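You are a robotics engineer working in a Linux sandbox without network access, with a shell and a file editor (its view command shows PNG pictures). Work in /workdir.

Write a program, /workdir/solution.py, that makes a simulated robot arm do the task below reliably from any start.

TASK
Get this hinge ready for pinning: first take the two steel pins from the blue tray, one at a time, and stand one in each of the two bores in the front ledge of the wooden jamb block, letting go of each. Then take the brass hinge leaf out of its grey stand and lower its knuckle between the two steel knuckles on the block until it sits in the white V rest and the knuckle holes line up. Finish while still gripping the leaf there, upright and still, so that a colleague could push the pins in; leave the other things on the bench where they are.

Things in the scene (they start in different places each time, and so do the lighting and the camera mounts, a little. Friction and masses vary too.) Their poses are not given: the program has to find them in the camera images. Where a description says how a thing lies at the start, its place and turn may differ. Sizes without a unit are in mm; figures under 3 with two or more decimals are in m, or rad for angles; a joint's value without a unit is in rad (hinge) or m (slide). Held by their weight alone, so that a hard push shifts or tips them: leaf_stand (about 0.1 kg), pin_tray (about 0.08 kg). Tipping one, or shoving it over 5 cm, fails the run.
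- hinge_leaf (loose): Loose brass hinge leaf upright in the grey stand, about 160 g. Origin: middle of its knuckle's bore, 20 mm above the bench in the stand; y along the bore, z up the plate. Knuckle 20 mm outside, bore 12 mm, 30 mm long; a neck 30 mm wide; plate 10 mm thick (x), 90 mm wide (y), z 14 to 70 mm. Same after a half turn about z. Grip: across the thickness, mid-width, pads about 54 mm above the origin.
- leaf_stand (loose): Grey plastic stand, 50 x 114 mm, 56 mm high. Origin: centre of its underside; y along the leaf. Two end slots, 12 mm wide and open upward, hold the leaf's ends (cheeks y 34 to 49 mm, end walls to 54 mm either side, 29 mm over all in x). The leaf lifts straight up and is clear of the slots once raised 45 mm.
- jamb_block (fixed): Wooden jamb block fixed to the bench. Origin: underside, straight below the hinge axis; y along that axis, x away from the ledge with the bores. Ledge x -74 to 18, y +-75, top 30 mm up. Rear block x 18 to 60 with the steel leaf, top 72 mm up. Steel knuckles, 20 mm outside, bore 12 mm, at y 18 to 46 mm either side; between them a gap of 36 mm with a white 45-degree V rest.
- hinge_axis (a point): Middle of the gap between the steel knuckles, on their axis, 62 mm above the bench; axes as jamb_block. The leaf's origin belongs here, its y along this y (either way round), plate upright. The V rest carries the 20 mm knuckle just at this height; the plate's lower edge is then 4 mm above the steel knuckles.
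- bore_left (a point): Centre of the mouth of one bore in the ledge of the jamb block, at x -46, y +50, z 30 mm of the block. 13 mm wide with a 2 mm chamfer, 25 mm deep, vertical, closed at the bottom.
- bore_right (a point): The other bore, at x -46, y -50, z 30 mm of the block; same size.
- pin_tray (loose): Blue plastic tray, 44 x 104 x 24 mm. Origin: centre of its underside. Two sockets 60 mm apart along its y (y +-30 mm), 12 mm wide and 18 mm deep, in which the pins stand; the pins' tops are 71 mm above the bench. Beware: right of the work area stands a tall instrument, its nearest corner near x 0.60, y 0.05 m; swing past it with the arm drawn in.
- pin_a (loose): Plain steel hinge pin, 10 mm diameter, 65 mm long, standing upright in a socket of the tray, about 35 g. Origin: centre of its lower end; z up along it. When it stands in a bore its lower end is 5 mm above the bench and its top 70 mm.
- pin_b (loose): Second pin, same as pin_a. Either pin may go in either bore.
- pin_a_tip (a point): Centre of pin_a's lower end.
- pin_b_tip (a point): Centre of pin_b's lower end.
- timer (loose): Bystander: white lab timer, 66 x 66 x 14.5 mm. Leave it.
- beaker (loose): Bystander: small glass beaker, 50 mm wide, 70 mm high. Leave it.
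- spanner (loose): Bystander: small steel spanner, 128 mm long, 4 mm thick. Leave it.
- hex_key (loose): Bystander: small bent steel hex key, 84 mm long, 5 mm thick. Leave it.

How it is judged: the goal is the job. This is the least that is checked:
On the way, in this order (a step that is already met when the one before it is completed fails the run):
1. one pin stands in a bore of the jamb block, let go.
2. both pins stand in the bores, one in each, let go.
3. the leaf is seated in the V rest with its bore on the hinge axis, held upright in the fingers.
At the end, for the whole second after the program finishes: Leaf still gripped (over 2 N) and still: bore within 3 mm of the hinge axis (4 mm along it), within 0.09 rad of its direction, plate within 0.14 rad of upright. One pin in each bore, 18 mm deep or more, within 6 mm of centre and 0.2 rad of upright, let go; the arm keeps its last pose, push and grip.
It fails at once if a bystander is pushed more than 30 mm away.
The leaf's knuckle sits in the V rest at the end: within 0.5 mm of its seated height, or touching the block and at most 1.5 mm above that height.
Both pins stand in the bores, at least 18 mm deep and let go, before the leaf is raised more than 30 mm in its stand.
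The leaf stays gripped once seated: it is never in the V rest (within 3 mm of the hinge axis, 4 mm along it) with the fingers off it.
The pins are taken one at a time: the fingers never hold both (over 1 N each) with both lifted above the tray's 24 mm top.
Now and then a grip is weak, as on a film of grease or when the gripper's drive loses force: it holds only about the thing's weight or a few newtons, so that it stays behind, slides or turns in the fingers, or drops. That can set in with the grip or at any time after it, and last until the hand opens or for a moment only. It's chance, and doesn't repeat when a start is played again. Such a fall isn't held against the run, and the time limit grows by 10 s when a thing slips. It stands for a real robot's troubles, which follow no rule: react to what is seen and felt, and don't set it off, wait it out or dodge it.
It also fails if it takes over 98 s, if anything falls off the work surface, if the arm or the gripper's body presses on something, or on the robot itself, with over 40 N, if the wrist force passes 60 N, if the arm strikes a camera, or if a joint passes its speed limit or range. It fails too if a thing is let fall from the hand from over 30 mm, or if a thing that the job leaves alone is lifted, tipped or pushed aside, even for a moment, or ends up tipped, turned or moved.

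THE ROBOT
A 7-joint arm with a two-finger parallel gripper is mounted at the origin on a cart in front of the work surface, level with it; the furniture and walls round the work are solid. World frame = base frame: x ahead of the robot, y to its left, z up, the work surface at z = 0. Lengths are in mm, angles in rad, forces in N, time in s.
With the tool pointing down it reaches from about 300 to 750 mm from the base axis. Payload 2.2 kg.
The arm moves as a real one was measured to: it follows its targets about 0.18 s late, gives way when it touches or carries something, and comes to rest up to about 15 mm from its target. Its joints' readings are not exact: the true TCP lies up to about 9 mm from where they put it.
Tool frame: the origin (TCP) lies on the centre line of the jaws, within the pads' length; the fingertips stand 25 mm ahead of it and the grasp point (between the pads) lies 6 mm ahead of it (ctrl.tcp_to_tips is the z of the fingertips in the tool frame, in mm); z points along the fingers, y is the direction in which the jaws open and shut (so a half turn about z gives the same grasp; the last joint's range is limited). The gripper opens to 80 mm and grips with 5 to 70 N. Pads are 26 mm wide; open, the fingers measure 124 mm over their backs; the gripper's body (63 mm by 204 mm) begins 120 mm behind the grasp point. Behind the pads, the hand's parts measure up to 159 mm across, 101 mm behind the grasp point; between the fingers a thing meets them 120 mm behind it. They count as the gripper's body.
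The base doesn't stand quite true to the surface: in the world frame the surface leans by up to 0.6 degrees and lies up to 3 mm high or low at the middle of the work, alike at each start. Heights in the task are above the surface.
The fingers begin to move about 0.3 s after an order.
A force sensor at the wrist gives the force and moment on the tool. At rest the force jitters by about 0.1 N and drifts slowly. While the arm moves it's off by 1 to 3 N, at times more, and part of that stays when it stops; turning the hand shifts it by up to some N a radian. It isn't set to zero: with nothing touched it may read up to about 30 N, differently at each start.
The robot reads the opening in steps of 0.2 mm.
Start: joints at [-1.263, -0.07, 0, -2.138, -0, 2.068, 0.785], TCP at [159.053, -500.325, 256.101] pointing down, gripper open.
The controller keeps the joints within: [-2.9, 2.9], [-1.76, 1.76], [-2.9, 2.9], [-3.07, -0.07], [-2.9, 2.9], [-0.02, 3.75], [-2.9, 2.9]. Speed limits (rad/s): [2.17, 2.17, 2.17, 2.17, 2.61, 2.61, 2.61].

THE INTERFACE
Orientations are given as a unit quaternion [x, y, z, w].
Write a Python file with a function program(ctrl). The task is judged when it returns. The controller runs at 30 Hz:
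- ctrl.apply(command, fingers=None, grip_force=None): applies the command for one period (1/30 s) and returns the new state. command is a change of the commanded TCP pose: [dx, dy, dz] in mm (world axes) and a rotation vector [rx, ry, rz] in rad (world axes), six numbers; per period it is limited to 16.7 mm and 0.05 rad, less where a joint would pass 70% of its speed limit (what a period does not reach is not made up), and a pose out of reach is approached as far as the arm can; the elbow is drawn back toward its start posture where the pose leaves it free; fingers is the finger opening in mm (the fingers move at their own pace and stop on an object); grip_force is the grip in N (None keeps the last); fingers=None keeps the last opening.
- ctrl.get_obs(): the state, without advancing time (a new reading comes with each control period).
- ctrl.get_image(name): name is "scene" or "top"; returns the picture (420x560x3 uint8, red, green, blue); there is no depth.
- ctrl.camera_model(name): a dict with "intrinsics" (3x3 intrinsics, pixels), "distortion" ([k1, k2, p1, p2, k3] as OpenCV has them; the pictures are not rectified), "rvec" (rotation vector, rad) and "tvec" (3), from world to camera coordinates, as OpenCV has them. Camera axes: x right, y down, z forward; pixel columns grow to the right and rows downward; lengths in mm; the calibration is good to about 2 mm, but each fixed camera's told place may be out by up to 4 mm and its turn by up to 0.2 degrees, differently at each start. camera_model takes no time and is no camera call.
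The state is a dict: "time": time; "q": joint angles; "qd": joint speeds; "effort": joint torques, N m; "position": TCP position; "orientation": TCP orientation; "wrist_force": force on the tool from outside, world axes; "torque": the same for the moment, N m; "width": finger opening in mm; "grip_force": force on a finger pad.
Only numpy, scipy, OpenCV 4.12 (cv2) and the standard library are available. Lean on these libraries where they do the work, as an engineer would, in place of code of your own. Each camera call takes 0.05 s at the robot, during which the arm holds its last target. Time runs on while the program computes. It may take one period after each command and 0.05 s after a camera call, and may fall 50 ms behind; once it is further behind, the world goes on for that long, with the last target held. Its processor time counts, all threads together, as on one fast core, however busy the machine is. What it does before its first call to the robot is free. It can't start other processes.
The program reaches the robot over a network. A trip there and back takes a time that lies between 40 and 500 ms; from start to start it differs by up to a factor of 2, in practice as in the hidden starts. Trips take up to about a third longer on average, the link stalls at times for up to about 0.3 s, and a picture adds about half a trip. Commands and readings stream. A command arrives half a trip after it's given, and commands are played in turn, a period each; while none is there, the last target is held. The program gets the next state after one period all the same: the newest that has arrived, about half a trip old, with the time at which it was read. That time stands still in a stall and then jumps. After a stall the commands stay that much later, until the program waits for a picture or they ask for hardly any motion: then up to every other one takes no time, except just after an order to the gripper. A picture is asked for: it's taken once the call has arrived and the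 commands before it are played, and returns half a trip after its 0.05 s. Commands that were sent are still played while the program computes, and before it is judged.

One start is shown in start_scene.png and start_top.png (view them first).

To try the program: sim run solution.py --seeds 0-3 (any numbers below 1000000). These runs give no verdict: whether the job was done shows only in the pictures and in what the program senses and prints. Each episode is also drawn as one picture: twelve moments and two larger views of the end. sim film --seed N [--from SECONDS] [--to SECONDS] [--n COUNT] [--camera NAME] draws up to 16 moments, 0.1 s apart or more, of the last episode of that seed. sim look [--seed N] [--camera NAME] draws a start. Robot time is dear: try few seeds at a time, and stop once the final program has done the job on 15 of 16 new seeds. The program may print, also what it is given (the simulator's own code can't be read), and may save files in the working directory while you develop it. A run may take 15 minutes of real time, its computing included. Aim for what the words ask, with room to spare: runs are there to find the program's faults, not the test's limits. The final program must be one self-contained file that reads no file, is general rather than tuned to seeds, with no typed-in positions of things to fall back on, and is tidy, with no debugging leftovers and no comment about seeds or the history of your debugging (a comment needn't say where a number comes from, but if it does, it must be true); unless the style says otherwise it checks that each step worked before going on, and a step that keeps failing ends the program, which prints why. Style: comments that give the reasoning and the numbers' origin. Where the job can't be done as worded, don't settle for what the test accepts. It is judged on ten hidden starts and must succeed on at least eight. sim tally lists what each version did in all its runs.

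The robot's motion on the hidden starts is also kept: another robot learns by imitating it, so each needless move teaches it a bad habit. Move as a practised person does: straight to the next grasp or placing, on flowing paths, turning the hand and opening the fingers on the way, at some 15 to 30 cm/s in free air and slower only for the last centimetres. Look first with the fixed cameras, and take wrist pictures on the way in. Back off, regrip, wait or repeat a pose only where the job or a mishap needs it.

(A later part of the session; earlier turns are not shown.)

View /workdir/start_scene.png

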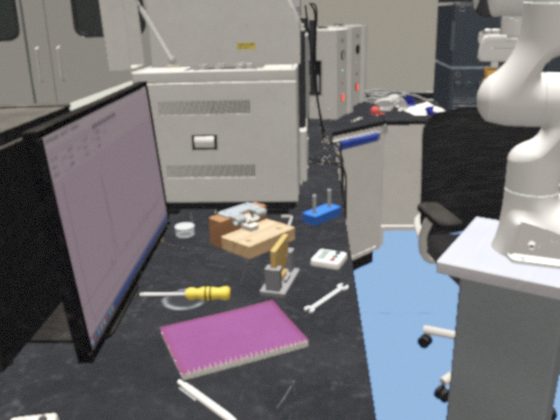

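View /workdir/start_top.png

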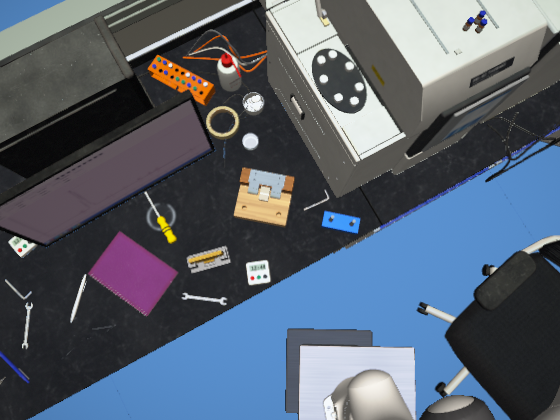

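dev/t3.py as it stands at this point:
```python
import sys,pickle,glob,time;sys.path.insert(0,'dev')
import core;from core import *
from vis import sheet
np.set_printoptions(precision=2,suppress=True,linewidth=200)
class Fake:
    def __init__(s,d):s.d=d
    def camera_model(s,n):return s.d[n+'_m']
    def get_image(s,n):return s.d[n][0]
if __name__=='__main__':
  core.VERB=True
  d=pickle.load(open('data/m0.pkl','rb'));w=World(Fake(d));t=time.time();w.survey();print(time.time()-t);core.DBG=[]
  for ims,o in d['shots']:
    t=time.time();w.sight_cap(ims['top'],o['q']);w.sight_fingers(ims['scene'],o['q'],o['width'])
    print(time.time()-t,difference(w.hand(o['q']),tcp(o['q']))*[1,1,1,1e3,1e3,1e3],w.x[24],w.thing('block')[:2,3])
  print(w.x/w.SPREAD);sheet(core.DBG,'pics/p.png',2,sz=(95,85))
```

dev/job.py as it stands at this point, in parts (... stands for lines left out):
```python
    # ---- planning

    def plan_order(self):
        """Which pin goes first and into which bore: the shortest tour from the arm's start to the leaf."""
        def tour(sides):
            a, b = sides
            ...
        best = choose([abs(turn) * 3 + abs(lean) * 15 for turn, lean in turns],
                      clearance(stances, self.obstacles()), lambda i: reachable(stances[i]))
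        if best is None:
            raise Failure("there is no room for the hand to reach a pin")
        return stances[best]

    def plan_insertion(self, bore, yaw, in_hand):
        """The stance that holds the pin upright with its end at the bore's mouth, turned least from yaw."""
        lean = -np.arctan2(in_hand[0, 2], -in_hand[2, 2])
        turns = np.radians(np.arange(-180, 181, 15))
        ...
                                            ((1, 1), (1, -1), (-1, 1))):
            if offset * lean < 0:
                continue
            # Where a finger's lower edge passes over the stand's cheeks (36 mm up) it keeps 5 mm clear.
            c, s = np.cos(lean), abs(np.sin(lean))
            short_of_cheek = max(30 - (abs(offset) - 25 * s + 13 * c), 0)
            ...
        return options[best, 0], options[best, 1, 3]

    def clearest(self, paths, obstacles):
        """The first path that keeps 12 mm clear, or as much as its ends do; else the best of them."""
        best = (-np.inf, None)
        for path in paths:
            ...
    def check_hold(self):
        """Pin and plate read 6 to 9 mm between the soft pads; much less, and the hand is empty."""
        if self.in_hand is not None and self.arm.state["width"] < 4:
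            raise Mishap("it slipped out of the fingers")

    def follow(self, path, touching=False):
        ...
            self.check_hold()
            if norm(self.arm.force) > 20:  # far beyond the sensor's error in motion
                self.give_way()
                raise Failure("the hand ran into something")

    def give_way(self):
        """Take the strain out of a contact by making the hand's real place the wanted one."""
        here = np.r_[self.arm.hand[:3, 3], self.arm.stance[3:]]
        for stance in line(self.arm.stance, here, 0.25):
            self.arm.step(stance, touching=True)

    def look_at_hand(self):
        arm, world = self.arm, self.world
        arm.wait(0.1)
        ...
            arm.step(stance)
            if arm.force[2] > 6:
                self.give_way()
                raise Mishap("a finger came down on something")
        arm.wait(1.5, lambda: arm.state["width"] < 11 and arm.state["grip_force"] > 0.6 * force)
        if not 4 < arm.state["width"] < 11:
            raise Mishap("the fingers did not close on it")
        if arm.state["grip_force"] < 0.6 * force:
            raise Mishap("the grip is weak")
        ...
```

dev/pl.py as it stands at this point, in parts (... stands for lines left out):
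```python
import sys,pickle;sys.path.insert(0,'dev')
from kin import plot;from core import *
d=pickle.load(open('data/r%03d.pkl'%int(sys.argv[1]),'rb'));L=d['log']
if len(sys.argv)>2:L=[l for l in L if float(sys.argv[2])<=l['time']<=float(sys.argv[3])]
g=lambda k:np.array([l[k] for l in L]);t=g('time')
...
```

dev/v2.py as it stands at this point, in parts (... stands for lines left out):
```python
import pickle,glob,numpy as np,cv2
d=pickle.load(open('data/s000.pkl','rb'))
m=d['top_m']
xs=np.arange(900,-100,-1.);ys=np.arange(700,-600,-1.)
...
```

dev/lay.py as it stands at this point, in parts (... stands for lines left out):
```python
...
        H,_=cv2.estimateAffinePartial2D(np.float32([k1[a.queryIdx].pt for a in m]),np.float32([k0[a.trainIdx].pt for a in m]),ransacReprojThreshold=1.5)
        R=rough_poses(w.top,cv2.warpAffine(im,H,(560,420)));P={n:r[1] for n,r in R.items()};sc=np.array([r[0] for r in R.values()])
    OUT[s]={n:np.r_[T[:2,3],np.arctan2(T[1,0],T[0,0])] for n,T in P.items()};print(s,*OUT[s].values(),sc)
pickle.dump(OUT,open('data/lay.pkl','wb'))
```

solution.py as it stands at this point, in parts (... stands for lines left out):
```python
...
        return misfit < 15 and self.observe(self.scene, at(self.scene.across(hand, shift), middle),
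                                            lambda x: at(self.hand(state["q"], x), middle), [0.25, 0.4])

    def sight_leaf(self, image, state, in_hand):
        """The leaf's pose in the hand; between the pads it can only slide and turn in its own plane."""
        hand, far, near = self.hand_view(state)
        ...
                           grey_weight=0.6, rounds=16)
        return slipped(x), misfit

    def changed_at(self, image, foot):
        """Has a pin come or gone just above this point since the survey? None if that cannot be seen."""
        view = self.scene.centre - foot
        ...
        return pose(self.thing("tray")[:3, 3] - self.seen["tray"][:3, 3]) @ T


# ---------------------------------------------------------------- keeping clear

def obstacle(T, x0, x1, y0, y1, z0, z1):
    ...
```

```bash
cd /workdir; python3 - <<'E'
s=open('solution.py').read()
a=s.index("    def changed_at(self");b=s.index("# ---------------------------------------------------------------- keeping clear")
s=s[:a]+'''    def change(self, camera, image, points):
        """How much the colour at these points differs from the survey's picture."""
        points = at(self.apparent(camera), points)
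        return norm(camera.sample(image, points) - camera.sample(self.backdrop[camera.name], points), axis=2)

    def changed_from_side(self, image, foot):
        """Has a pin come or gone just above this point since the survey? None if that cannot be seen."""
        view = self.scene.centre - foot
        side = np.cross(UP, view) / norm(view[:2])
        points = foot + np.arange(2, 22, 2.0)[:, None, None] * UP + np.array([0, -11, 11])[:, None] * side
        change = self.change(self.scene, image, points)
        u, v = self.scene.project(at(self.apparent(self.scene), points[:, 0])).round().astype(int).T
        window = (u.min() - 5, v.min() - 5, np.ptp(u) + 11, np.ptp(v) + 11)
        others = [(shape, T) for shape, T in self.in_front_of(foot) if norm((T[:3, 3] - foot)[:2]) > 78]
        in_view = unhidden(self.scene, window, others)[v - window[1], u - window[0]] > 0
        usable = in_view & (change[:, 1:].max(1) < 20)  # a change beside it too is something else
        if not usable[:3].any():  # only near its foot is a pin sure to stand against blue or wood
            return None
        return bool(change[usable, 0].max() > 25)

    def changed_from_above(self, image, foot):
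        """Has a pin's bright top, 70 mm up and perhaps leaning a little, come or gone over this point?"""
        x, y = np.mgrid[-6:7:2, -6:7:2]
        return self.change(self.top, image, np.dstack([foot[0] + x, foot[1] + y, 0 * x + 70])).max() > 60

    def find_lying_pin(self, image):
        """Pose (y along it) of a pin that lies on the bench or on the ledge, or None."""
        change = norm(plan_view(self.top, image, 5) - plan_view(self.top, self.backdrop["top"], 5), axis=0)
        score, rough = search((ramp(change, 20, 50), lambda x, y: (abs(x) < 5) & (abs(y) < 32)))
        if score < 0.5:
            return None
        centre = rough[:3, 3] + UP * 5
        higher = centre + (self.top.centre - centre) * 30 / (self.top.centre - centre)[2]
        x, y, _ = at(inv(self.seen["block"]), higher)
        rough[:3, 3] = higher if -74 < x < 18 and abs(y) < 75 else centre
        T = fit_from_above(self.top, image, LYING_PIN, rough, backdrop=self.backdrop["top"])
        return self.thing("tray") @ inv(self.seen["tray"]) @ T  # the top camera errs alike for its neighbours

    def bare(self, points):
        """Did the survey show only dark bench at these points?"""
        colours = self.top.sample(self.backdrop["top"], at(self.apparent(self.top), points))
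        return (colours.max(2) > 120).mean() < 0.02

    def leaf_untouched(self, image):
        """Does the plate, above the stand's cheeks, look from the side as it did in the survey?"""
        y, z = np.mgrid[-42:43:6, 60:85:4]
        points = at(self.thing("stand"), np.dstack([0 * y, y, z]))
        return np.percentile(self.change(self.scene, image, points), 85) < 20

    def find_leaf_again(self, image):
        """Is the leaf upright in its stand? If so, note where the two are now."""
        score, rough = rough_poses(self.top, image)["stand"]
        if score < 0.45 or norm(rough[:3, 3] - self.seen["stand"][:3, 3]) > 50:
            return False
        self.seen["stand"] = fit_from_above(self.top, image, SHAPES["stand"], rough)
        return True


'''+s[b:]
open('solution.py','w').write(s)
E
cat >> solution.py <<'E'


# ---------------------------------------------------------------- the job

OPENING = 26.0  # leaves 8 mm each side of pin or plate
TRAVEL = 86.0  # height of whatever hangs lowest on the way: 14 mm over pins, knuckles and beaker
CREEP = 45.0  # speed over the last centimetres of a placing
PIN_GRIP = 63.0  # TCP above the pin's lower end: the pads cover 27 mm and end up 13 mm above the ledge
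LOOKOUT = np.array([340, -130, 220, np.pi / 2, 0])  # from here the arm hides none of the work
MISHAPS_ALLOWED = 4

PIN_BALLS = np.array([(0, 0, z, 5) for z in range(5, 61, 11)], float)
LEAF_BALLS = np.array([(0, y, 19, 5) for y in range(-40, 41, 16)] + [(0, y, 0, 10) for y in (-5, 5)], float)

# Where to try for a bore, relative to the scene camera's line of sight and across it. The chamfer
# catches the pin from 3.5 mm, so the spots lie closer than that.
BORE_SPOTS = [(0, 0), (-3, 0), (3, 0), (0, 3), (0, -3), (-6, 0), (6, 0), (-4, 4), (4, -4), (-4, -4), (4, 4)]


def lean_for(in_hand):
    """The hand's lean at which the thing held is upright."""
    return np.arctan2(-in_hand[0, 2], -in_hand[2, 2])


class Job:
    def __init__(self, ctrl):
        self.world = World(ctrl)
        self.world.survey()
        self.arm = Arm(ctrl, self.world)
        self.in_tray, self.bores = self.plan_order()  # both as sides, -1 or 1
        self.filled, self.unchecked = [], []  # bores with a pin; those not yet seen to have one
        self.lying = None  # pose of a dropped pin
        self.in_hand, self.balls_held = None, None  # pose in the tool frame and outline of what is held
        self.hand_seen, self.mishaps = False, 0

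    # ---- places

    def socket(self, side):
        return at(self.world.thing("tray"), (0, 30 * side, 24))

    def bore(self, side):
        return at(self.world.thing("block"), (-46, 50 * side, 30))

    def next_bore(self):
        return next(side for side in self.bores if side not in self.filled)

    def leaf(self):
        return self.world.thing("stand") @ pose(UP * 20)

    def hinge(self):
        return self.world.thing("block") @ pose(UP * 62)

    def obstacles(self, leaf=True):
        """What stands tall enough to be in the way."""
        block, stand = self.world.thing("block"), self.world.thing("stand")
        pins = [self.socket(side) for side in self.in_tray] + [self.bore(side) for side in self.filled]
        return (FURNITURE + [obstacle(block, -10, 60, -46, 46, 0, 72), obstacle(block, 18, 60, -75, 75, 0, 66)]
                + [obstacle(stand, -5, 5, -45, 45, 0, 90), obstacle(stand, -15, 15, -54, 54, 0, 56)] * leaf
                + [obstacle(pose(p * [1, 1, 0]), -5, 5, -5, 5, 0, 71) for p in pins])

    # ---- planning

    def plan_order(self):
        """Which pin goes first and into which bore: the shortest tour from the arm's start to the leaf."""
        def tour(sides):
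            a, b = sides
            stops = [self.arm.stance[:3], self.socket(a), self.bore(b), self.socket(-a), self.bore(-b),
                     self.leaf()[:3, 3]]
            return norm(np.diff(stops, axis=0), axis=1).sum()

        a, b = min(product((-1, 1), repeat=2), key=tour)
        return [a, -a], [b, -b]

    def toward_camera(self):
        view = self.world.scene.centre - (self.world.thing("tray") + self.world.thing("block"))[:3, 3] / 2
        return np.arctan2(view[1], view[0])

    def plan_pin_grip(self, side):
        """Yaw and lean. Room allowing, the scene camera looks through the gap between upright fingers.

        Distance from that camera is what is known worst. With this yaw such an error only shifts the
        pin along the pads, and by as much as it shifts the bore, so it cancels.
        """
        options = np.radians(list(product(range(-120, 91, 15), (0, -12, 12, -24, 24))))
        stances = [stance_for(self.socket(side) + UP * (PIN_GRIP - 18), self.toward_camera() + turn, lean)
                   for turn, lean in options]
        best = choose(abs(options) @ [3, 15], clearance(stances, self.obstacles()), lambda i: reachable(stances[i]))
        if best is None:
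            raise Failure("there is no room for the hand to reach a pin")
        return stances[best][3:]

    def plan_insertion(self, yaw, in_hand):
        """The stance that holds the pin upright with its end at the bore's mouth, turned least from yaw."""
        turns = np.radians(np.arange(-180, 181, 15))
        stances = [stance_for(self.bore(self.next_bore()), yaw + turn, lean_for(in_hand), in_hand[:3, 3])
                   for turn in turns]
        deep = [raised(stance, -24) for stance in stances]
        # The fingers' outline is for the full opening, which they reach only as they leave.
        best = choose(abs(turns) * 3, clearance(deep, self.obstacles()) + 4, lambda i: reachable(deep[i]))
        return None if best is None else stances[best]

    def plan_lying_grip(self):
        """Stance and the pin's pose, for a hand that leans along a lying pin and takes it near one end.

        Leaning back by the rest of a quarter turn then stands the pin up.
        """
        world, centre = self.world, self.lying[:3, 3]
        on_bench = centre[2] < 20
        low = [obstacle(world.thing("tray"), -22, 22, -52, 52, 0, 24),
               obstacle(world.thing("stand"), -25, 25, -57, 57, 0, 8),
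               obstacle(world.thing("block"), -17, 17, -13, 13, 0, 60)]
        low += [obstacle(world.thing("block"), -74, 18, -75, 75, 0, 30)] * int(on_bench)
        stances, pins, costs = [], [], []
        for end, half_turns, lean in product((-1, 1), (-1, 0, 1, 2), np.radians([45, 35, 55])):
            bearing = heading(self.lying) + end * np.pi / 2
            along, sign = direction(bearing), (-1) ** abs(half_turns)
            # The fingertips' lower corners come down on the surface, 14 mm from the pin's end.
            stances.append(stance_for(centre + 18.5 * along - UP * 5, bearing + half_turns * np.pi, sign * lean,
                                      (13 * sign, 0, 25)))
            pins.append(pose(centre - 32.5 * along, np.cross(UP, along) * np.pi / 2))
            costs.append(abs(lean - np.pi / 4) * 10 + abs(stances[-1][3] - 1.0))

        def usable(i):
            x, y = np.mgrid[-4:45:3, -18:19:3]
            ground = pose(centre - UP * 5, UP * np.arctan2(pins[i][1, 2], pins[i][0, 2]))
            return (reachable(stances[i]) and (not on_bench or world.bare(at(ground, np.dstack([x, y, 0 * x]))))
                    and self.plan_insertion(stances[i][3], inv(hand_pose(stances[i])) @ pins[i]) is not None)

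        best = choose(costs, clearance(stances, self.obstacles() + low) + 2, usable)
        if best is None:
            raise Failure("a pin was dropped where the fingers have no room to pick it up")
        return stances[best], pins[best]

    def plan_leaf_grip(self):
        """The stance that grasps the leaf, and the yaw with which it goes into the V rest.

        Mid-width and upright wherever there is room. The hand's long side lies across the plate, so
        near the furniture it grips toward one end and leans along the plate. That lean stays until
        the end; where it is in the way at the block, the leaf is given a half turn.
        """
        options, costs, ends = [], [], (self.leaf(), self.hinge())
        for offset, lean, halves in product(range(-30, 31, 10), np.radians(np.arange(-48, 49, 4)),
                                            ((1, 1), (1, -1), (-1, 1))):
            if offset * lean < 0:
                continue
            # Where a finger's lower edge passes over the stand's cheeks (36 mm up) it keeps 5 mm clear.
            c, s = np.cos(lean), abs(np.sin(lean))
            short_of_cheek = max(30 - (abs(offset) - 25 * s + 13 * c), 0)
            height = max(57, 41 + 25 * c + 13 * s - short_of_cheek * c / (s + 1e-6))
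            options.append([np.r_[at(T, (0, offset * half * halves[0], height)),
                                  heading(T) + half * np.pi / 2, lean * halves[0]] for T, half in zip(ends, halves)])
            costs.append(abs(offset) / 12 + abs(lean) * 6 + 8 * (min(halves) < 0))
        options = np.array(options)
        gaps = np.minimum(clearance(options[:, 0], FURNITURE), clearance(options[:, 1], FURNITURE))
        best = choose(costs, gaps, lambda i: reachable(options[i, 0]) and reachable(options[i, 1]))
        if best is None:
            raise Failure("the leaf stands so near the furniture that no grip has room at both stand and block")
        return options[best, 0], options[best, 1, 3]

    def balls(self):
        if self.in_hand is None:
            return HAND_BALLS
        return np.vstack([HAND_BALLS, np.c_[at(self.in_hand, self.balls_held[:, :3]), self.balls_held[:, 3]]])

    def clearest(self, paths, obstacles):
        """The first path that keeps 12 mm clear, or as much as its ends do; else the best of them."""
        best, balls = (-np.inf, None), self.balls()
        for path in paths:
            gaps = clearance(path[::-2], obstacles, balls)
            spare = gaps.min() - min(12, gaps[0] - 2, gaps[-1] - 2)
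            if spare >= 0:
                return path
            best = max(best, (spare, path), key=lambda pair: pair[0])
        return best[1]

    def route(self, goal, rise, fall, obstacles, travel=TRAVEL):
        start, balls = self.arm.stance, self.balls()
        if start[1] < -300:  # still where the arm started, beyond the instrument
            return self.clearest((swing(start, goal, inner, turned_by)
                                  for inner in (400, 360) for turned_by in (1.0, 0.8)), obstacles)
        hang = max(s[2] - (at(hand_pose(s), balls[:, :3])[:, 2] - balls[:, 3]).min() for s in (start, goal))
        return self.clearest((arc(start, goal, travel + hang + extra, rise + extra, fall + extra, bow)
                              for bow in (0, 30, 60, 100, 150) for extra in (0, 12, 24, 40)), obstacles)

    def rise_to_leave(self):
        """How far the empty hand must go straight up until its tips are above pin and leaf alike."""
        return max(np.clip(125 - self.arm.stance[2], 0, 32 if self.arm.stance[2] < 72 else 45), 1)

    # ---- moving

    def step(self, stance, touching=False):
        """One period of motion, watched for a lost thing and for a collision."""
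        arm, stride = self.arm, stance - self.arm.stance
        arm.step(stance, touching)
        if norm(arm.force) > 30:
            self.give_way()
            raise Failure("the hand ran into something")
        if self.in_hand is not None and arm.state["width"] < 4:  # pin and plate read 6 to 9 in the soft pads
            for share in 1 - ease(ticks(0.25) / 0.25):
                arm.step(arm.stance + stride * share)
            raise Mishap("it slipped out of the fingers")

    def follow(self, path):
        for stance in path:
            self.step(stance)

    def give_way(self, lift=0.0):
        """Take the strain out of a contact by making the hand's real place the wanted one."""
        arm = self.arm
        for stance in line(arm.stance, np.r_[arm.hand[:3, 3] + UP * lift, arm.stance[3:]], 0.25):
            arm.step(stance, touching=True)

    def lower(self, path, depth, press, free=0.0, let_go_at=np.inf):
        """Flow from the path into a creep of depth mm, yielding to side forces. Returns the depth reached.

        It ends early when the hand stands still against most of the force press. No contact is
        expected for the first free mm; at let_go_at the fingers are told to open.
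        """
        arm, end, overlap = self.arm, path[-1], 8
        for stance in path[:-overlap]:
            self.step(stance)
            if free and arm.force[2] > 9 and norm((stance - end)[:2]) < 5:  # it hangs lower than it should
                self.give_way()
                return end[2] - arm.hand[2, 3]
        tail, zero = path[-overlap:], arm.zero
        sunk, give, touching, history = 0.0, np.zeros(2), False, []
        for i, t in enumerate(ticks(5)):
            here = arm.hand[:3, 3]
            reached = end[2] - here[2]
            if free and reached < free and not touching:  # the sensor's zero has wandered on the way
                arm.zero = np.clip(np.mean(arm.forces, 0), zero - (5, 5, 1.5), zero + (5, 5, 1.5))
            force = arm.force
            touching = touching or force[2] > 2.5
            if reached > let_go_at:
                arm.fingers, self.in_hand = OPENING, None
            history.append((arm.state["time"], reached))
            past = [r for time, r in history if time < history[-1][0] - 0.3]
            if reached > depth - 1.5 or (past and reached - past[-1] < 0.25 and force[2] > 0.7 * press):
                break
            pace = ease(t / 0.3) * np.clip(1 - force[2] / press, -0.5, 1)
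            if touching:
                give += 4 * PERIOD * force[:2] * max(1 - 0.8 / (norm(force[:2]) + 1e-9), 0)
            elif sunk < free + 4:  # ease off until the hand is in line
                pace *= np.clip(2.2 - norm(here[:2] - end[:2]), 0.3, 1)
            left = depth - sunk + touching * 2.5 * max(force[2], 0)  # the arm yields about 2 mm a newton
            sunk += PERIOD * pace * np.clip(7 * left + 3, 0, CREEP)
            self.step(tail[min(i, len(tail) - 1)] + np.r_[give, -sunk, 0, 0], touching)
        return reached

    def hop(self, goal, height):
        """From where the thing held is resting, a short path over to height above it at the goal."""
        arm = self.arm
        resting = arm.hand[2, 3]
        end = np.r_[goal[:2], max(resting, goal[2]) + height, goal[3:]]
        return arc(arm.stance, end, 0, max(resting - arm.stance[2], 0) + 0.6 * height - 3, 0.5)

    # ---- grasping

    def look_at_hand(self):
        arm, world = self.arm, self.world
        arm.wait(0.1)
        above, q = arm.picture(world.top), arm.state["q"]
        side = arm.picture(world.scene)
        self.hand_seen = world.sight_cap(above, q) & world.sight_fingers(side, arm.state)
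        arm.rebase()

    def reach_down(self, path, force):
        """Follow the path to a grasp; the order to close goes early, as the fingers start 0.3 s late."""
        arm = self.arm
        for left, stance in zip(range(len(path), 0, -1), path):
            if left == 4:
                arm.fingers, arm.grip = 0, force
            self.step(stance)
            if stance[2] - path[-1][2] > 40:
                arm.tare()
            elif arm.force[2] > 7:
                arm.fingers = OPENING
                self.give_way()
                raise Mishap("a finger came down on something")

    def close_on(self, thing, balls, force, weight):
        """Grip the thing whose pose is given, and work out how it sits in the hand."""
        arm = self.arm
        arm.fingers, arm.grip = 0, force
        self.check_bores()
        for attempt in range(3):
            arm.wait(1.2, lambda: arm.state["width"] < 11 and arm.state["grip_force"] > 0.6 * force)
            if not 4 < arm.state["width"] < 11:
                raise Mishap("the fingers did not close on it")
            if arm.state["grip_force"] > 0.6 * force:
                break
            print("The grip is weak; gripping afresh.")
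            self.let_go()
            arm.fingers = 0
        else:
            raise Failure("the gripper gives no force")
        arm.tare()
        arm.zero, arm.load = arm.zero - UP * weight, weight
        # The pads centre the thing and lay it flat between them; along them it stays as it was.
        found = inv(arm.hand) @ thing
        self.in_hand = inv(hand_pose((0, 0, 0, np.pi / 2, lean_for(found))))
        self.in_hand[:3, 3], self.balls_held = found[:3, 3] * [1, 0, 1], balls

    def let_go(self):
        arm = self.arm
        arm.fingers, arm.load, self.in_hand = OPENING, 0.0, None
        if not arm.wait(1.5, lambda: arm.state["width"] > 14, touching=True):
            raise Failure("the fingers do not open")

    def check_bores(self):
        """While the fingers close on the next thing there is time to see that the last pin stands."""
        if self.unchecked:
            image = self.arm.picture(self.world.scene)
            seen = {side: self.world.changed_from_side(image, self.bore(side)) for side in self.unchecked}
            self.unchecked = [side for side in seen if not seen[side]]
            if False in seen.values():
                raise Mishap("a pin does not stand in its bore")

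    # ---- the pins

    def take_standing_pin(self, side):
        arm = self.arm
        turn = self.plan_pin_grip(side)

        def grasp():
            return stance_for(self.socket(side) + UP * (PIN_GRIP - 18), *turn)

        if self.hand_seen:
            path = self.route(grasp(), self.rise_to_leave(), 36, self.obstacles())
        else:  # stop for the look with the tips 20 mm above the pin, more than the cameras can be out
            self.follow(self.route(raised(grasp(), 47), self.rise_to_leave(), 1, self.obstacles()))
            self.look_at_hand()
            if not self.hand_seen:
                raise Mishap("the cameras do not show the hand where it should be")
            path = line(arm.stance, grasp(), 0.9)
            path[:, :2] = line(arm.stance, grasp(), 0.45)[np.minimum(np.arange(len(path)), 13), :2]
        self.reach_down(path, 30)
        self.close_on(pose(self.socket(side) - UP * 18), PIN_BALLS, 30, 0.35)

    def take_lying_pin(self):
        grasp, pin = self.plan_lying_grip()
        self.lying = None
        self.lower(self.route(raised(grasp, 16), self.rise_to_leave(), 15, self.obstacles()), 22, 4, free=8)
        self.give_way(lift=0.7)
        self.close_on(pin, PIN_BALLS, 45, 0.35)  # only the pads' corners grip

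    def insert_pin(self):
        mouth = self.plan_insertion(self.arm.stance[3], self.in_hand)
        if mouth is None:
            raise Failure("there is no room for the hand over a bore")
        # Rising 45 mm clears the 18 mm socket even if the pin has slid as far as the pads allow.
        path, free, spots = self.route(raised(mouth, 14), 45, 10, self.obstacles()), 8, list(BORE_SPOTS)
        for attempt in range(len(BORE_SPOTS) + 2):
            above = path[-1][2] - mouth[2]
            # 10 mm in, the pin cannot fall over; the fingers then open as it reaches the bottom.
            depth = self.lower(path, above + 23.5, 8, free, let_go_at=above + 10) - above
            if depth > 6:
                break
            if depth < -4:  # met the ledge early: the pin has slid down in the fingers
                mouth, spots = raised(mouth, -depth), list(BORE_SPOTS)
            else:
                spots.pop(0)
            if not spots:
                break
            shift = at(pose(rotvec=UP * self.toward_camera()), (*spots[0], 0))
            # Later hops go high enough to leave the bore, in case a slid pin stands on its bottom.
            path, free = self.hop(mouth + np.r_[shift, 0, 0], 5 if len(spots) > 6 else 28), 0
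        if depth <= 6:
            raise Failure("the pin does not go into the bore")
        if self.arm.force[2] > 2.5:
            self.give_way()
        self.let_go()
        side = self.next_bore()
        self.filled.append(side)
        self.unchecked.append(side)

    def take_stock(self):
        """Swing out of the way and see from above where the pins and the leaf are."""
        world = self.world
        self.follow(self.route(LOOKOUT, self.rise_to_leave(), 1, self.obstacles()))
        image = self.arm.picture(world.top)
        self.lying = world.find_lying_pin(image)

        def under_lying_pin(point):
            return self.lying is not None and norm(np.maximum(abs(at(inv(self.lying), point)[:2]) - (0, 32), 0)) < 9

        self.in_tray = [side for side in (-1, 1) if not world.changed_from_above(image, self.socket(side))]
        self.filled = [side for side in (-1, 1) if world.changed_from_above(image, self.bore(side))
                       and not under_lying_pin(self.bore(side) + (9, 0, 0))]
        self.unchecked = []
        if len(self.in_tray) + len(self.filled) + (self.lying is not None) < 2:
            raise Failure("a pin is lost from sight")
        return image

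    def note_mishap(self, mishap):
        print("Mishap:", mishap)
        self.mishaps += 1
        if self.mishaps > MISHAPS_ALLOWED:
            raise Failure(f"too many mishaps; the last: {mishap}")
        self.let_go()

    def place_pins(self):
        arm, world = self.arm, self.world
        while len(self.filled) < 2:
            side = None if self.lying is not None else self.in_tray.pop(0)
            try:
                self.take_lying_pin() if side is None else self.take_standing_pin(side)
                self.insert_pin()
            except Mishap as mishap:
                self.note_mishap(mishap)
                image = arm.picture(world.scene)
                missing = any(world.changed_from_side(image, self.bore(b)) is False for b in self.unchecked)
                if side and not missing and world.changed_from_side(image, self.socket(side)) is False:
                    self.in_tray.insert(0, side)  # it stayed behind
                else:
                    self.take_stock()

    # ---- the leaf

    def leaf_error(self):
        """The held leaf's offset from the hinge axis (block axes) and its tilt along that axis."""
        T = inv(self.hinge()) @ self.arm.hand @ self.in_hand
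        return T[:3, 3], np.arctan2(T[1, 2], T[2, 2])

    def leaf_has_slipped(self):
        """See how the leaf sits in the hand. Within the sighting's own error the grasp's figures are kept."""
        image = self.arm.picture(self.world.scene)
        seen, misfit = self.world.sight_leaf(image, self.arm.state, self.in_hand)
        slip = difference(inv(self.in_hand) @ seen, np.eye(4))
        slipped = abs(slip[1]) > 4 or abs(slip[2]) > 2.5 or abs(slip[3]) > 0.04
        if slipped:
            self.in_hand = seen
        return slipped

    def seat_leaf(self, yaw):
        def seat(along=0.0):
            return stance_for(at(self.hinge(), (0, along, 0)), yaw, lean_for(self.in_hand), self.in_hand[:3, 3])

        # It rises and travels 30 mm higher than it must, so that it also clears if it has slid in the pads.
        path, free = self.route(raised(seat(), 28), 75, 14, self.obstacles(leaf=False), TRAVEL + 18), 5
        spots = [0, -4, 4, -8, 8]  # the gap leaves 3 mm either way
        for attempt in range(7):
            # Aiming 6 mm past the seat makes sure of contact; 9 N lets the V draw the knuckle to its middle.
            self.lower(path, path[-1][2] - seat()[2] + 6, 9, free)
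            slipped = self.leaf_has_slipped()
            offset, tilt = self.leaf_error()
            if abs(offset[2]) < 3 and abs(tilt) < 0.05:
                return
            spots = [0, -4, 4, -8, 8] if slipped else spots[1:]
            if not spots:
                break
            path, free = self.hop(seat(spots[0]), 26 if offset[2] < 12 else 7), 0
        raise Failure("the leaf does not go down into the V rest")

    def place_leaf(self):
        arm = self.arm
        try:
            grasp, yaw = self.plan_leaf_grip()
            self.reach_down(self.route(grasp, self.rise_to_leave(), 46, self.obstacles(leaf=False)), 50)
            self.close_on(self.leaf(), LEAF_BALLS, 50, 1.6)
            self.seat_leaf(yaw)
            return True
        except Mishap as mishap:
            self.note_mishap(mishap)
            if self.unchecked or not self.world.leaf_untouched(arm.picture(self.world.scene)):
                if not self.world.find_leaf_again(self.take_stock()):
                    raise Failure("the leaf has fallen out of its stand, and lying flat it cannot be gripped")
            return False

    def run(self):
        self.arm.fingers = OPENING
        done = False
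        while not done:
            self.place_pins()
            done = self.place_leaf()


def program(ctrl):
    try:
        Job(ctrl).run()
        print("Done: both pins stand in their bores and the leaf is held in the V rest.")
    except Failure as failure:
        print("Stopped:", failure)
E
cat > dev/rec.py <<'E'

import pickle,os,traceback
np.set_printoptions(precision=2,suppress=True,linewidth=200)
REC=dict(log=[],pics=[]);JOB=[None]
def _wrap(cls,name,show):
    f=getattr(cls,name)
    def g(self,*a,**k):
        r=f(self,*a,**k);show(self,r,*a,**k);return r
    setattr(cls,name,g)
def _say(*a): print('%.1f'%(REC['log'][-1]['time'] if REC['log'] else 0),*a)
_wrap(Arm,'step',lambda s,r,st,touching=False:REC['log'].append(dict(s.state,ref=s.recent[-1],T=hand_pose(st),hand=s.hand,sent=s.sent,force=s.force,fing=s.fingers)))
_wrap(Camera,'picture',lambda s,r:REC['pics'].append((s.name,r,s.ctrl.get_obs())))
_wrap(Job,'__init__',lambda s,r,c:JOB.__setitem__(0,s))
_wrap(Job,'lower',lambda s,r,p,d,*a,**k:_say('lower short %.1f'%(d-r),'xy',s.arm.hand[:2,3]-p[-1][:2],'F',s.arm.force,'maxF %.1f'%max(l['force'][2] for l in REC['log'][-25:])))
_wrap(Job,'close_on',lambda s,r,T,*a:_say('closed',at(inv(s.arm.hand),T[:3,3]),s.arm.stance,s.arm.state['width']))
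_wrap(Job,'look_at_hand',lambda s,r:_say('look',s.hand_seen,s.arm.slack[:3]))
_wrap(Job,'leaf_error',lambda s,r:_say('leaf_error',r[0],round(r[1],3)))
_wrap(Job,'take_stock',lambda s,r:_say('stock',s.in_tray,s.filled,None if s.lying is None else (s.lying[:3,3],heading(s.lying))))
_wrap(World,'changed_from_side',lambda s,r,*a:r is True or _say('side',r))
_wrap(World,'sight_leaf',lambda s,r,im,st,ih:(REC.setdefault('leaf',[]).append((im,st,ih,s.x.copy())),_say('sight_leaf',difference(inv(ih)@r[0],np.eye(4))[1:4]*[1,1,100],round(r[1],1))))
_program=program
def program(ctrl):
    REC.update(top_m=ctrl.camera_model('top'),scene_m=ctrl.camera_model('scene'))
    try:_program(ctrl)
    except Exception: print(traceback.format_exc())
    REC['top'],REC['scene']=[REC['pics'][0][1]],[REC['pics'][1][1]]
    L=REC['log'];w=[l for l in L if l['fing']==0 and l['width']<10.5]
    f='data/r%03d.pkl'%len([f for f in os.listdir('data') if f[0]=='r']);print(f,'low-grip samples',sum(l['grip_force']<15 for l in w))
    pickle.dump(REC,open(f,'wb'))
E
cat > dev/go.sh <<'E'
cd /workdir; cat solution.py dev/rec.py $2 > dev/run.py; sim run dev/run.py --seeds $1 | grep -v '^  printed'
E
cat > dev/plan.py <<'E'
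import sys,pickle,time;sys.path[:0]=['dev','.']
from solution import *
import solution,armsim
from t3 import Fake
np.set_printoptions(precision=2,suppress=True,linewidth=220)
d=pickle.load(open('data/s000.pkl','rb'))
for s,P in pickle.load(open('data/lay.pkl','rb')).items():
    w=World(Fake(d));w.seen={n:pose((*p[:2],0),UP*p[2]) for n,p in P.items()}
    j=Job.__new__(Job);j.world=w;j.arm=Arm(armsim.Sim(),w);j.in_tray,j.bores=j.plan_order();j.filled=[];j.in_hand=None;out=[];q=j.arm.q;mx=0;lim=9;tm=0
    def go(goal,rise,fall,ob,*a):
        global q,mx,lim,tm
        t=time.time();p=j.route(goal,rise,fall,ob,*a);tm=max(tm,time.time()-t);g=clearance(p,ob,j.balls());j.arm.stance=p[-1]
        for st in p: n=joints_toward(q,hand_pose(st));mx=max(mx,(abs(n-q)*30/JOINT_SPEED).max());q=n;lim=min(lim,*(q-JOINT_LOW),*(JOINT_HIGH-q))
        out.append('%.1fs z%d %d/%d'%(len(p)/30,p[:,2].max(),g.min(),clearance(p,FURNITURE).min()))
    try:
        for i in range(2):
            side=j.in_tray.pop(0);t=j.plan_pin_grip(side);g=stance_for(j.socket(side)+UP*45,*t)
            go(raised(g,47*(i==0)),j.rise_to_leave(),36 if i else 1,j.obstacles());j.arm.stance=g
            j.in_hand=inv(hand_pose(g))@pose(j.socket(side)-UP*18);j.balls_held=PIN_BALLS
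            m=j.plan_insertion(g[3],j.in_hand);go(raised(m,14),45,10,j.obstacles());j.arm.stance=raised(m,-23);j.in_hand=None;j.filled.append(j.next_bore())
            if abs(t[0]-j.toward_camera())+abs(t[1])+abs(m[3]-t[0])>.01:out.append('PIN%s'%np.degrees([t[0]-j.toward_camera(),t[1],m[3]-t[0]]).round())
        t=time.time();g,yaw=j.plan_leaf_grip();tl=time.time()-t;go(g,j.rise_to_leave(),46,j.obstacles(leaf=False))
        j.in_hand=inv(hand_pose(g))@j.leaf();j.balls_held=LEAF_BALLS
        go(raised(stance_for(j.hinge()[:3,3],yaw,lean_for(j.in_hand),j.in_hand[:3,3]),28),75,14,j.obstacles(leaf=False),104)
        l=at(inv(j.leaf()),g[:3])
        if abs(l[1])+abs(g[4])>.01:out.append('LEAF%s %s'%(l.round(),np.degrees([g[3],g[4],yaw]).round()))
    except Failure as f:out.append('FAIL')
    print(s,' | '.join(out),'spd %.2f lim %.2f cpu %.2f %.2f'%(mx,lim,tm,tl))
E
OMP_NUM_THREADS=1 python3 dev/plan.py
```

```text
0 4.3s z253 13/13 | 1.4s z149 22/51 | 1.6s z111 6/48 | 1.9s z149 20/50 | 2.0s z126 6/33 | 2.1s z171 8/33 spd 1.13 lim 0.51 cpu 0.01 0.04
1 4.2s z253 29/29 | 1.4s z149 21/110 | 1.7s z111 6/106 | 2.0s z149 20/73 | 2.0s z126 6/73 | 1.8s z171 8/52 spd 1.28 lim 0.51 cpu 0.00 0.04
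2 4.3s z253 24/28 | 1.5s z149 20/51 | 1.8s z111 6/49 | 2.2s z149 22/70 | PIN[  0.   0. -15.] | 1.8s z126 5/70 | 1.9s z171 8/97 spd 1.17 lim 0.51 cpu 0.01 0.05
3 4.2s z253 12/12 | 1.4s z149 20/31 | 1.5s z111 6/29 | 1.6s z149 20/88 | 3.1s z137 6/7 | 3.8s z182 8/9 | LEAF[  0. -30.  69.] [ 75. -20.  92.] spd 1.19 lim 0.43 cpu 0.05 0.04
4 4.1s z253 19/19 | 1.4s z149 21/77 | 1.6s z111 6/74 | 1.7s z149 20/88 | 1.9s z126 6/77 | 1.9s z171 8/66 spd 1.29 lim 0.51 cpu 0.00 0.04
5 4.4s z253 25/25 | 2.0s z149 20/68 | 1.9s z111 6/106 | 2.3s z149 20/52 | 1.9s z126 6/49 | 1.8s z171 8/57 spd 1.55 lim 0.49 cpu 0.01 0.05
6 4.3s z253 -13/-13 | 1.6s z149 10/10 | 1.6s z111 6/21 | 1.9s z149 15/21 | 2.1s z126 6/124 | 2.1s z171 8/116 spd 1.40 lim 0.39 cpu 0.02 0.03
7 3.7s z253 30/30 | 1.6s z149 21/106 | PIN[  0.   0. -15.] | 1.6s z111 5/140 | 1.8s z149 20/101 | 1.9s z126 6/98 | 1.7s z171 8/88 spd 1.67 lim 0.48 cpu 0.00 0.05
8 4.3s z253 40/54 | 1.6s z149 21/54 | 1.7s z111 6/52 | 1.8s z149 20/119 | 1.8s z126 6/38 | 1.9s z171 8/38 spd 1.43 lim 0.51 cpu 0.00 0.04
9 3.7s z253 38/38 | 1.6s z149 22/99 | PIN[  0.   0. -15.] | 1.6s z111 5/117 | 1.6s z149 20/113 | 1.8s z126 6/11 | 1.9s z171 8/11 | LEAF[ 0.  0. 57.] [ 96. -16.  97.] spd 1.72 lim 0.45 cpu 0.00 0.04
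10 4.2s z253 14/14 | 1.4s z149 15/15 | 1.5s z111 6/12 | 1.5s z149 20/78 | 1.8s z126 6/70 | 2.0s z171 8/70 spd 1.18 lim 0.51 cpu 0.01 0.04
11 4.4s z253 17/17 | 1.6s z149 9/9 | PIN[ 0.  0. 15.] | 1.6s z111 6/6 | 1.4s z149 20/91 | 3.7s z137 6/7 | 4.0s z206 7/7 | LEAF[  0. -30.  69.] [ 63. -20.  82.] spd 1.24 lim 0.41 cpu 0.06 0.04
12 3.7s z253 17/17 | 1.5s z149 20/105 | 1.5s z111 6/133 | 1.7s z149 21/65 | 1.9s z126 6/63 | 1.9s z171 8/109 spd 1.57 lim 0.50 cpu 0.00 0.04
13 4.6s z253 28/46 | 1.8s z149 16/16 | 1.7s z111 6/14 | 1.8s z149 20/93 | 2.3s z126 6/50 | 2.4s z171 8/50 spd 1.07 lim 0.51 cpu 0.01 0.04
14 3.8s z253 30/30 | 1.5s z149 23/63 | PIN[  0.   0. -15.] | 1.7s z111 5/63 | 1.4s z148 20/120 | 1.8s z126 6/82 | 2.0s z171 8/82 spd 1.58 lim 0.50 cpu 0.01 0.04
15 3.8s z253 45/52 | 1.5s z149 20/76 | 1.9s z111 6/76 | 1.6s z149 21/147 | 2.1s z126 6/71 | 2.3s z171 8/52 spd 1.76 lim 0.45 cpu 0.01 0.04
16 3.9s z253 20/20 | 1.8s z149 8/8 | 1.8s z111 6/6 | 1.6s z149 20/84 | 1.9s z126 6/24 | 2.1s z171 8/24 spd 1.43 lim 0.50 cpu 0.01 0.04
17 4.4s z253 16/16 | 1.6s z149 20/49 | 1.7s z111 6/85 | 1.9s z149 13/13 | 2.0s z126 6/11 | 1.8s z171 8/61 spd 1.38 lim 0.40 cpu 0.02 0.04
18 4.3s z253 16/16 | 1.8s z149 14/14 | PIN[45.  0.  0.] | 2.0s z112 5/29 | 2.0s z149 16/29 | PIN[ 0. 12.  0.] | 1.8s z126 3/107 | 2.1s z171 8/68 spd 1.43 lim 0.50 cpu 0.00 0.05
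19 4.4s z253 28/28 | 1.4s z149 20/86 | 1.7s z111 6/86 | 1.5s z149 21/53 | 1.9s z126 6/51 | 2.2s z171 8/62 spd 1.39 lim 0.50 cpu 0.01 0.04
20 4.4s z253 26/26 | 1.5s z149 20/77 | PIN[ 0.  0. 15.] | 1.6s z111 6/88 | 1.6s z149 20/25 | 1.6s z126 6/22 | 1.8s z171 8/34 spd 1.34 lim 0.40 cpu 0.02 0.05
21 4.4s z253 -5/-5 | 2.2s z149 10/10 | PIN[ 0. 12.  0.] | 2.0s z112 3/34 | 2.4s z149 18/34 | PIN[ 0. 12.  0.] | 2.1s z126 3/58 | 2.1s z171 8/104 spd 1.55 lim 0.36 cpu 0.02 0.04
22 4.4s z253 22/22 | 1.5s z149 20/84 | PIN[ 0.  0. 15.] | 1.6s z111 6/82 | 1.5s z149 18/18 | 1.9s z126 6/15 | 2.1s z171 8/49 spd 1.32 lim 0.51 cpu 0.01 0.04
23 4.3s z253 18/45 | 1.6s z149 22/30 | 1.9s z111 6/27 | 2.0s z149 20/107 | 1.7s z126 6/105 | 1.8s z171 8/102 spd 1.28 lim 0.51 cpu 0.00 0.04
24 4.1s z253 23/23 | 1.5s z149 17/17 | 1.6s z111 6/14 | 1.6s z149 20/74 | PIN[ 0.  0. 15.] | 2.6s z126 6/72 | 2.3s z171 8/51 spd 1.28 lim 0.51 cpu 0.00 0.04
25 4.6s z253 17/17 | 1.7s z149 21/29 | 1.6s z111 6/49 | 2.0s z149 18/49 | 1.8s z126 6/92 | 1.8s z171 8/81 spd 1.07 lim 0.51 cpu 0.00 0.04
26 4.4s z253 15/15 | 1.4s z148 20/55 | PIN[ 0.  0. 15.] | 1.6s z111 6/55 | 1.4s z149 20/74 | 2.0s z126 6/52 | 2.0s z171 8/52 spd 1.33 lim 0.50 cpu 0.01 0.07
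27 4.5s z253 18/18 | 1.4s z149 21/48 | 1.8s z111 6/10 | 2.3s z149 10/10 | PIN[15.  0.  0.] | 2.3s z126 6/86 | 1.7s z171 8/86 spd 0.98 lim 0.51 cpu 0.01 0.05
28 4.2s z253 43/53 | 1.8s z149 21/47 | 1.8s z111 6/45 | 1.5s z149 20/117 | 1.9s z126 6/88 | 2.0s z171 8/71 spd 1.53 lim 0.50 cpu 0.01 0.07
29 4.5s z253 22/22 | 1.4s z149 11/11 | 1.7s z111 6/9 | 1.8s z149 20/53 | 2.2s z126 6/65 | 2.6s z171 8/64 spd 1.10 lim 0.49 cpu 0.01 0.05
30 4.4s z253 26/26 | 1.5s z149 20/87 | PIN[ 0.  0. 15.] | 1.6s z111 6/114 | 1.7s z149 20/69 | 2.0s z126 6/67 | 1.8s z171 8/69 spd 1.48 lim 0.50 cpu 0.01 0.04
31 4.7s z253 30/33 | 1.8s z149 16/24 | 1.7s z111 6/21 | 1.9s z149 20/42 | 2.3s z126 6/47 | 2.0s z171 8/47 spd 0.95 lim 0.51 cpu 0.01 0.04
32 4.4s z253 7/7 | 1.6s z149 20/38 | 1.7s z111 6/88 | 1.9s z149 8/8 | 1.7s z126 5/5 | 1.9s z171 8/18 spd 1.34 lim 0.40 cpu 0.02 0.04
33 4.7s z253 29/36 | 1.9s z149 15/34 | 1.7s z111 6/76 | 2.1s z149 15/76 | 2.5s z126 6/11 | 2.3s z171 8/9 | LEAF[ 0.  0. 57.] [ 72. -28.  84.] spd 1.16 lim 0.47 cpu 0.02 0.04
34 3.7s z253 37/37 | 1.7s z149 20/68 | PIN[ 0.  0. 15.] | 1.8s z111 6/68 | 1.7s z149 20/62 | 1.8s z126 6/12 | 1.9s z171 8/12 | LEAF[ 0.  0. 57.] [96. -4. 96.] spd 1.69 lim 0.48 cpu 0.01 0.04
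35 3.7s z253 19/19 | 1.7s z149 23/55 | PIN[  0.   0. -15.] | 1.7s z111 5/70 | 1.8s z149 20/80 | 1.8s z126 6/78 | 2.0s z171 8/97 spd 1.63 lim 0.49 cpu 0.01 0.08
36 4.3s z253 12/12 | 1.4s z148 21/35 | 1.5s z111 6/32 | 1.6s z149 20/58 | 1.7s z126 6/104 | 1.8s z171 8/94 spd 1.13 lim 0.51 cpu 0.01 0.04
37 4.5s z253 13/13 | 1.4s z148 20/30 | 1.5s z111 6/28 | 1.7s z149 20/48 | PIN[ 0.  0. 15.] | 2.6s z126 6/48 | 2.5s z171 8/49 spd 1.11 lim 0.51 cpu 0.01 0.05
38 4.4s z253 0/0 | 1.6s z149 15/24 | PIN[ 0.  0. 15.] | 1.6s z111 6/67 | 1.8s z149 18/59 | 1.8s z126 6/56 | 1.8s z171 8/59 spd 1.34 lim 0.40 cpu 0.02 0.05
39 3.7s z253 12/12 | 1.4s z149 20/90 | 1.6s z111 6/93 | 1.6s z149 20/88 | 2.1s z126 6/78 | 2.0s z171 8/78 spd 1.55 lim 0.50 cpu 0.01 0.05
40 3.7s z253 41/46 | 1.4s z148 20/88 | 1.6s z111 6/88 | 1.4s z149 21/152 | 2.0s z126 6/70 | 2.2s z171 8/61 spd 1.73 lim 0.47 cpu 0.01 0.05
41 4.4s z253 22/22 | 1.4s z149 20/44 | PIN[ 0.  0. 15.] | 1.7s z111 6/44 | 1.4s z149 20/97 | 1.8s z126 6/33 | 1.9s z171 8/33 spd 1.40 lim 0.50 cpu 0.02 0.05
42 4.6s z253 28/53 | 2.1s z149 20/42 | 2.0s z111 6/40 | 2.2s z149 20/40 | PIN[ 0.  0. 15.] | 2.1s z126 6/24 | 2.3s z171 8/24 spd 1.11 lim 0.51 cpu 0.01 0.04
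43 4.6s z253 28/41 | 1.6s z149 15/85 | 1.6s z111 6/105 | 1.9s z149 16/80 | PIN[ 0.  0. 15.] | 2.6s z126 6/80 | 1.8s z171 8/92 spd 1.06 lim 0.51 cpu 0.01 0.05
44 4.4s z253 23/25 | 1.4s z149 20/65 | 1.7s z111 6/63 | 2.0s z149 22/43 | PIN[  0.   0. -15.] | 1.8s z126 5/43 | 2.0s z171 8/72 spd 1.19 lim 0.51 cpu 0.01 0.04
45 4.4s z253 2/2 | 2.3s z149 15/18 | PIN[  0.   0. -15.] | 2.1s z111 5/47 | 2.5s z149 20/47 | 1.7s z126 6/49 | 1.8s z171 8/30 spd 1.47 lim 0.39 cpu 0.02 0.04
46 4.7s z253 28/34 | 1.7s z149 16/35 | 1.7s z111 6/71 | 2.0s z149 15/71 | PIN[ 0.  0. 15.] | 2.1s z126 6/81 | 1.8s z171 8/81 spd 0.96 lim 0.51 cpu 0.01 0.04
47 4.1s z253 25/25 | 1.6s z149 16/16 | 1.8s z111 6/13 | 1.7s z149 20/100 | 1.9s z126 6/97 | 2.3s z171 8/90 spd 1.30 lim 0.51 cpu 0.01 0.04
48 4.4s z253 27/27 | 1.5s z149 20/93 | PIN[ 0.  0. 15.] | 1.6s z111 6/93 | 1.5s z149 20/47 | 1.7s z126 6/44 | 2.0s z171 8/57 spd 1.42 lim 0.50 cpu 0.01 0.04
49 4.6s z253 18/18 | 1.8s z149 20/27 | 1.8s z111 6/47 | 2.0s z149 14/47 | PIN[ 0.  0. 15.] | 2.4s z126 6/10 | 2.0s z171 8/10 | LEAF[ 0. 20. 57.] [90. 28. 96.] spd 1.17 lim 0.51 cpu 0.01 0.06
50 4.2s z253 41/41 | 1.5s z149 20/46 | 1.8s z111 6/43 | 2.0s z149 22/98 | PIN[  0.   0. -15.] | 2.0s z126 5/58 | 2.3s z171 8/58 spd 1.32 lim 0.51 cpu 0.01 0.04
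51 3.7s z253 21/21 | 2.1s z149 20/60 | 2.1s z111 6/96 | 2.3s z149 9/9 | 1.8s z126 6/6 | 1.8s z171 8/82 spd 1.64 lim 0.49 cpu 0.00 0.04
52 4.1s z253 27/27 | 1.5s z149 22/29 | 1.6s z111 6/26 | 1.5s z149 20/101 | 2.9s z126 6/11 | 3.0s z171 8/11 | LEAF[-0.  0. 57.] [ 60. -24.  78.] spd 1.32 lim 0.42 cpu 0.05 0.04
53 4.4s z253 19/19 | 1.5s z149 23/51 | PIN[  0.   0. -15.] | 1.5s z111 5/97 | 1.6s z149 20/72 | 1.7s z126 6/70 | 1.9s z171 8/69 spd 1.40 lim 0.39 cpu 0.02 0.04
54 4.4s z253 -16/-16 | 1.6s z149 15/25 | PIN[ 0.  0. 15.] | 1.6s z111 6/77 | 1.9s z149 15/47 | 2.5s z126 6/45 | 1.8s z171 8/41 spd 1.19 lim 0.40 cpu 0.02 0.04
55 4.4s z253 16/16 | 1.4s z148 20/91 | 1.6s z111 6/91 | 1.5s z149 21/32 | 2.3s z126 6/29 | 2.5s z171 8/80 spd 1.28 lim 0.51 cpu 0.01 0.05
56 4.6s z253 28/38 | 1.8s z149 19/62 | 1.7s z111 6/84 | 2.1s z149 20/49 | PIN[ 0.  0. 15.] | 2.3s z126 6/49 | 1.8s z171 8/72 spd 1.00 lim 0.51 cpu 0.01 0.04
57 3.7s z253 37/37 | 1.6s z149 20/80 | 1.8s z111 6/80 | 1.8s z149 20/67 | 1.8s z126 6/15 | 2.0s z171 8/15 spd 1.70 lim 0.48 cpu 0.00 0.04
58 3.7s z253 21/21 | 1.5s z149 20/111 | 1.7s z111 6/111 | 1.7s z149 20/46 | 2.1s z126 6/43 | 1.9s z171 8/68 spd 1.57 lim 0.50 cpu 0.00 0.04
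59 4.4s z253 11/11 | 1.8s z149 20/72 | 1.7s z111 6/126 | 2.0s z149 14/93 | 2.0s z126 6/90 | 1.9s z171 8/104 spd 1.25 lim 0.40 cpu 0.02 0.04
60 4.4s z253 40/49 | 1.7s z149 20/138 | 2.2s z111 6/105 | 2.6s z149 17/43 | PIN[  0.   0. -15.] | 1.6s z126 5/43 | 1.7s z171 8/72 spd 1.27 lim 0.51 cpu 0.00 0.05
61 4.4s z253 15/15 | 1.5s z149 20/45 | PIN[ 0.  0. 15.] | 1.5s z111 6/72 | 1.6s z149 20/69 | 1.7s z126 6/67 | 1.9s z171 8/74 spd 1.41 lim 0.39 cpu 0.02 0.05
62 4.4s z253 -10/-10 | 1.7s z149 20/38 | 1.7s z111 6/82 | 1.9s z149 14/56 | 1.8s z126 6/54 | 1.9s z171 8/71 spd 1.19 lim 0.40 cpu 0.02 0.05
63 4.4s z253 34/34 | 1.5s z149 20/41 | 1.8s z111 6/39 | 2.1s z149 20/83 | PIN[ 0.  0. 15.] | 2.5s z126 6/28 | 2.1s z171 8/28 spd 1.17 lim 0.51 cpu 0.01 0.03
64 3.7s z253 14/14 | 1.9s z149 20/58 | 1.8s z111 6/89 | 2.2s z149 20/34 | 1.7s z126 6/31 | 2.0s z171 8/73 spd 1.60 lim 0.49 cpu 0.00 0.04
65 3.7s z253 37/37 | 1.7s z149 20/83 | 1.7s z111 6/102 | 1.9s z149 20/76 | 2.2s z126 6/73 | 1.8s z171 8/96 spd 1.72 lim 0.44 cpu 0.00 0.05
66 4.0s z253 43/60 | 1.9s z149 22/75 | PIN[  0.   0. -15.] | 2.4s z111 5/75 | 1.9s z149 20/123 | 2.0s z126 6/120 | 2.4s z171 8/90 spd 1.79 lim 0.45 cpu 0.01 0.05
67 4.5s z253 12/12 | 1.8s z149 12/12 | 1.7s z111 6/66 | 2.0s z149 14/66 | 1.9s z126 6/83 | 1.9s z171 8/59 spd 1.19 lim 0.40 cpu 0.02 0.04
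68 4.6s z253 28/32 | 1.5s z149 20/54 | 1.4s z111 6/51 | 1.6s z149 20/75 | PIN[ 0.  0. 15.] | 2.3s z126 6/51 | 2.1s z171 8/51 spd 0.99 lim 0.51 cpu 0.01 0.04
69 4.6s z253 28/44 | 1.7s z149 20/52 | 1.7s z111 6/49 | 1.9s z149 20/82 | PIN[ 0.  0. 15.] | 2.3s z126 6/82 | 2.2s z171 8/90 spd 1.04 lim 0.51 cpu 0.01 0.05
70 4.4s z253 22/22 | 1.4s z148 20/94 | 1.7s z111 6/74 | 2.0s z149 16/40 | PIN[  0.   0. -15.] | 2.8s z136 5/15 | 3.5s z181 7/13 | LEAF[ -0. -30.  68.] [ 60.  -8. 102.] spd 1.15 lim 0.41 cpu 0.05 0.04
71 4.4s z253 14/14 | 1.7s z149 15/56 | PIN[ 0.  0. 15.] | 1.6s z111 6/111 | 2.0s z149 15/93 | 2.3s z126 6/90 | 1.8s z171 8/81 spd 1.34 lim 0.40 cpu 0.02 0.04
72 4.0s z253 41/54 | 2.1s z149 20/39 | 2.0s z111 6/37 | 1.9s z149 20/112 | 2.3s z126 6/46 | 2.1s z171 8/46 spd 1.71 lim 0.49 cpu 0.00 0.04
73 3.7s z253 30/30 | 1.5s z149 23/124 | PIN[  0.   0. -15.] | 1.6s z111 5/122 | 1.5s z149 20/81 | 2.1s z126 6/79 | 1.9s z171 8/66 spd 1.60 lim 0.49 cpu 0.00 0.04
74 4.4s z253 30/30 | 1.4s z149 20/46 | PIN[ 0.  0. 15.] | 1.8s z111 6/46 | 1.5s z149 20/100 | 1.8s z136 6/11 | 2.3s z181 7/11 | LEAF[  0. -30.  68.] [102.  -8.  96.] spd 1.46 lim 0.50 cpu 0.01 0.04
75 4.2s z253 39/39 | 1.4s z149 20/70 | 1.7s z111 6/67 | 1.9s z149 20/106 | PIN[ 0.  0. 15.] | 1.9s z126 6/46 | 2.2s z171 8/46 spd 1.32 lim 0.51 cpu 0.01 0.07
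76 3.8s z253 41/41 | 1.5s z149 22/93 | PIN[  0.   0. -15.] | 1.8s z111 5/93 | 1.5s z149 20/100 | 1.8s z126 6/18 | 1.9s z171 8/18 spd 1.63 lim 0.49 cpu 0.00 0.04
77 4.0s z253 42/47 | 1.7s z149 20/53 | 1.7s z111 6/51 | 1.5s z149 20/115 | 2.9s z126 6/17 | 2.7s z171 8/8 | LEAF[-0.  0. 57.] [ 60. -28.  84.] spd 1.55 lim 0.43 cpu 0.04 0.05
78 4.1s z253 32/32 | 1.5s z149 20/57 | 1.6s z111 6/55 | 1.5s z149 22/97 | PIN[  0.   0. -15.] | 2.0s z126 5/12 | 2.4s z171 8/12 | LEAF[ 0. -0. 57.] [ 78.  16. 102.] spd 1.39 lim 0.51 cpu 0.00 0.04
79 4.8s z253 27/28 | 1.9s z149 15/25 | 1.7s z111 6/51 | 2.1s z149 20/51 | 2.5s z126 6/11 | 1.9s z171 8/11 | LEAF[ 0. 10. 57.] [78. 36. 78.] spd 0.99 lim 0.51 cpu 0.01 0.04
```

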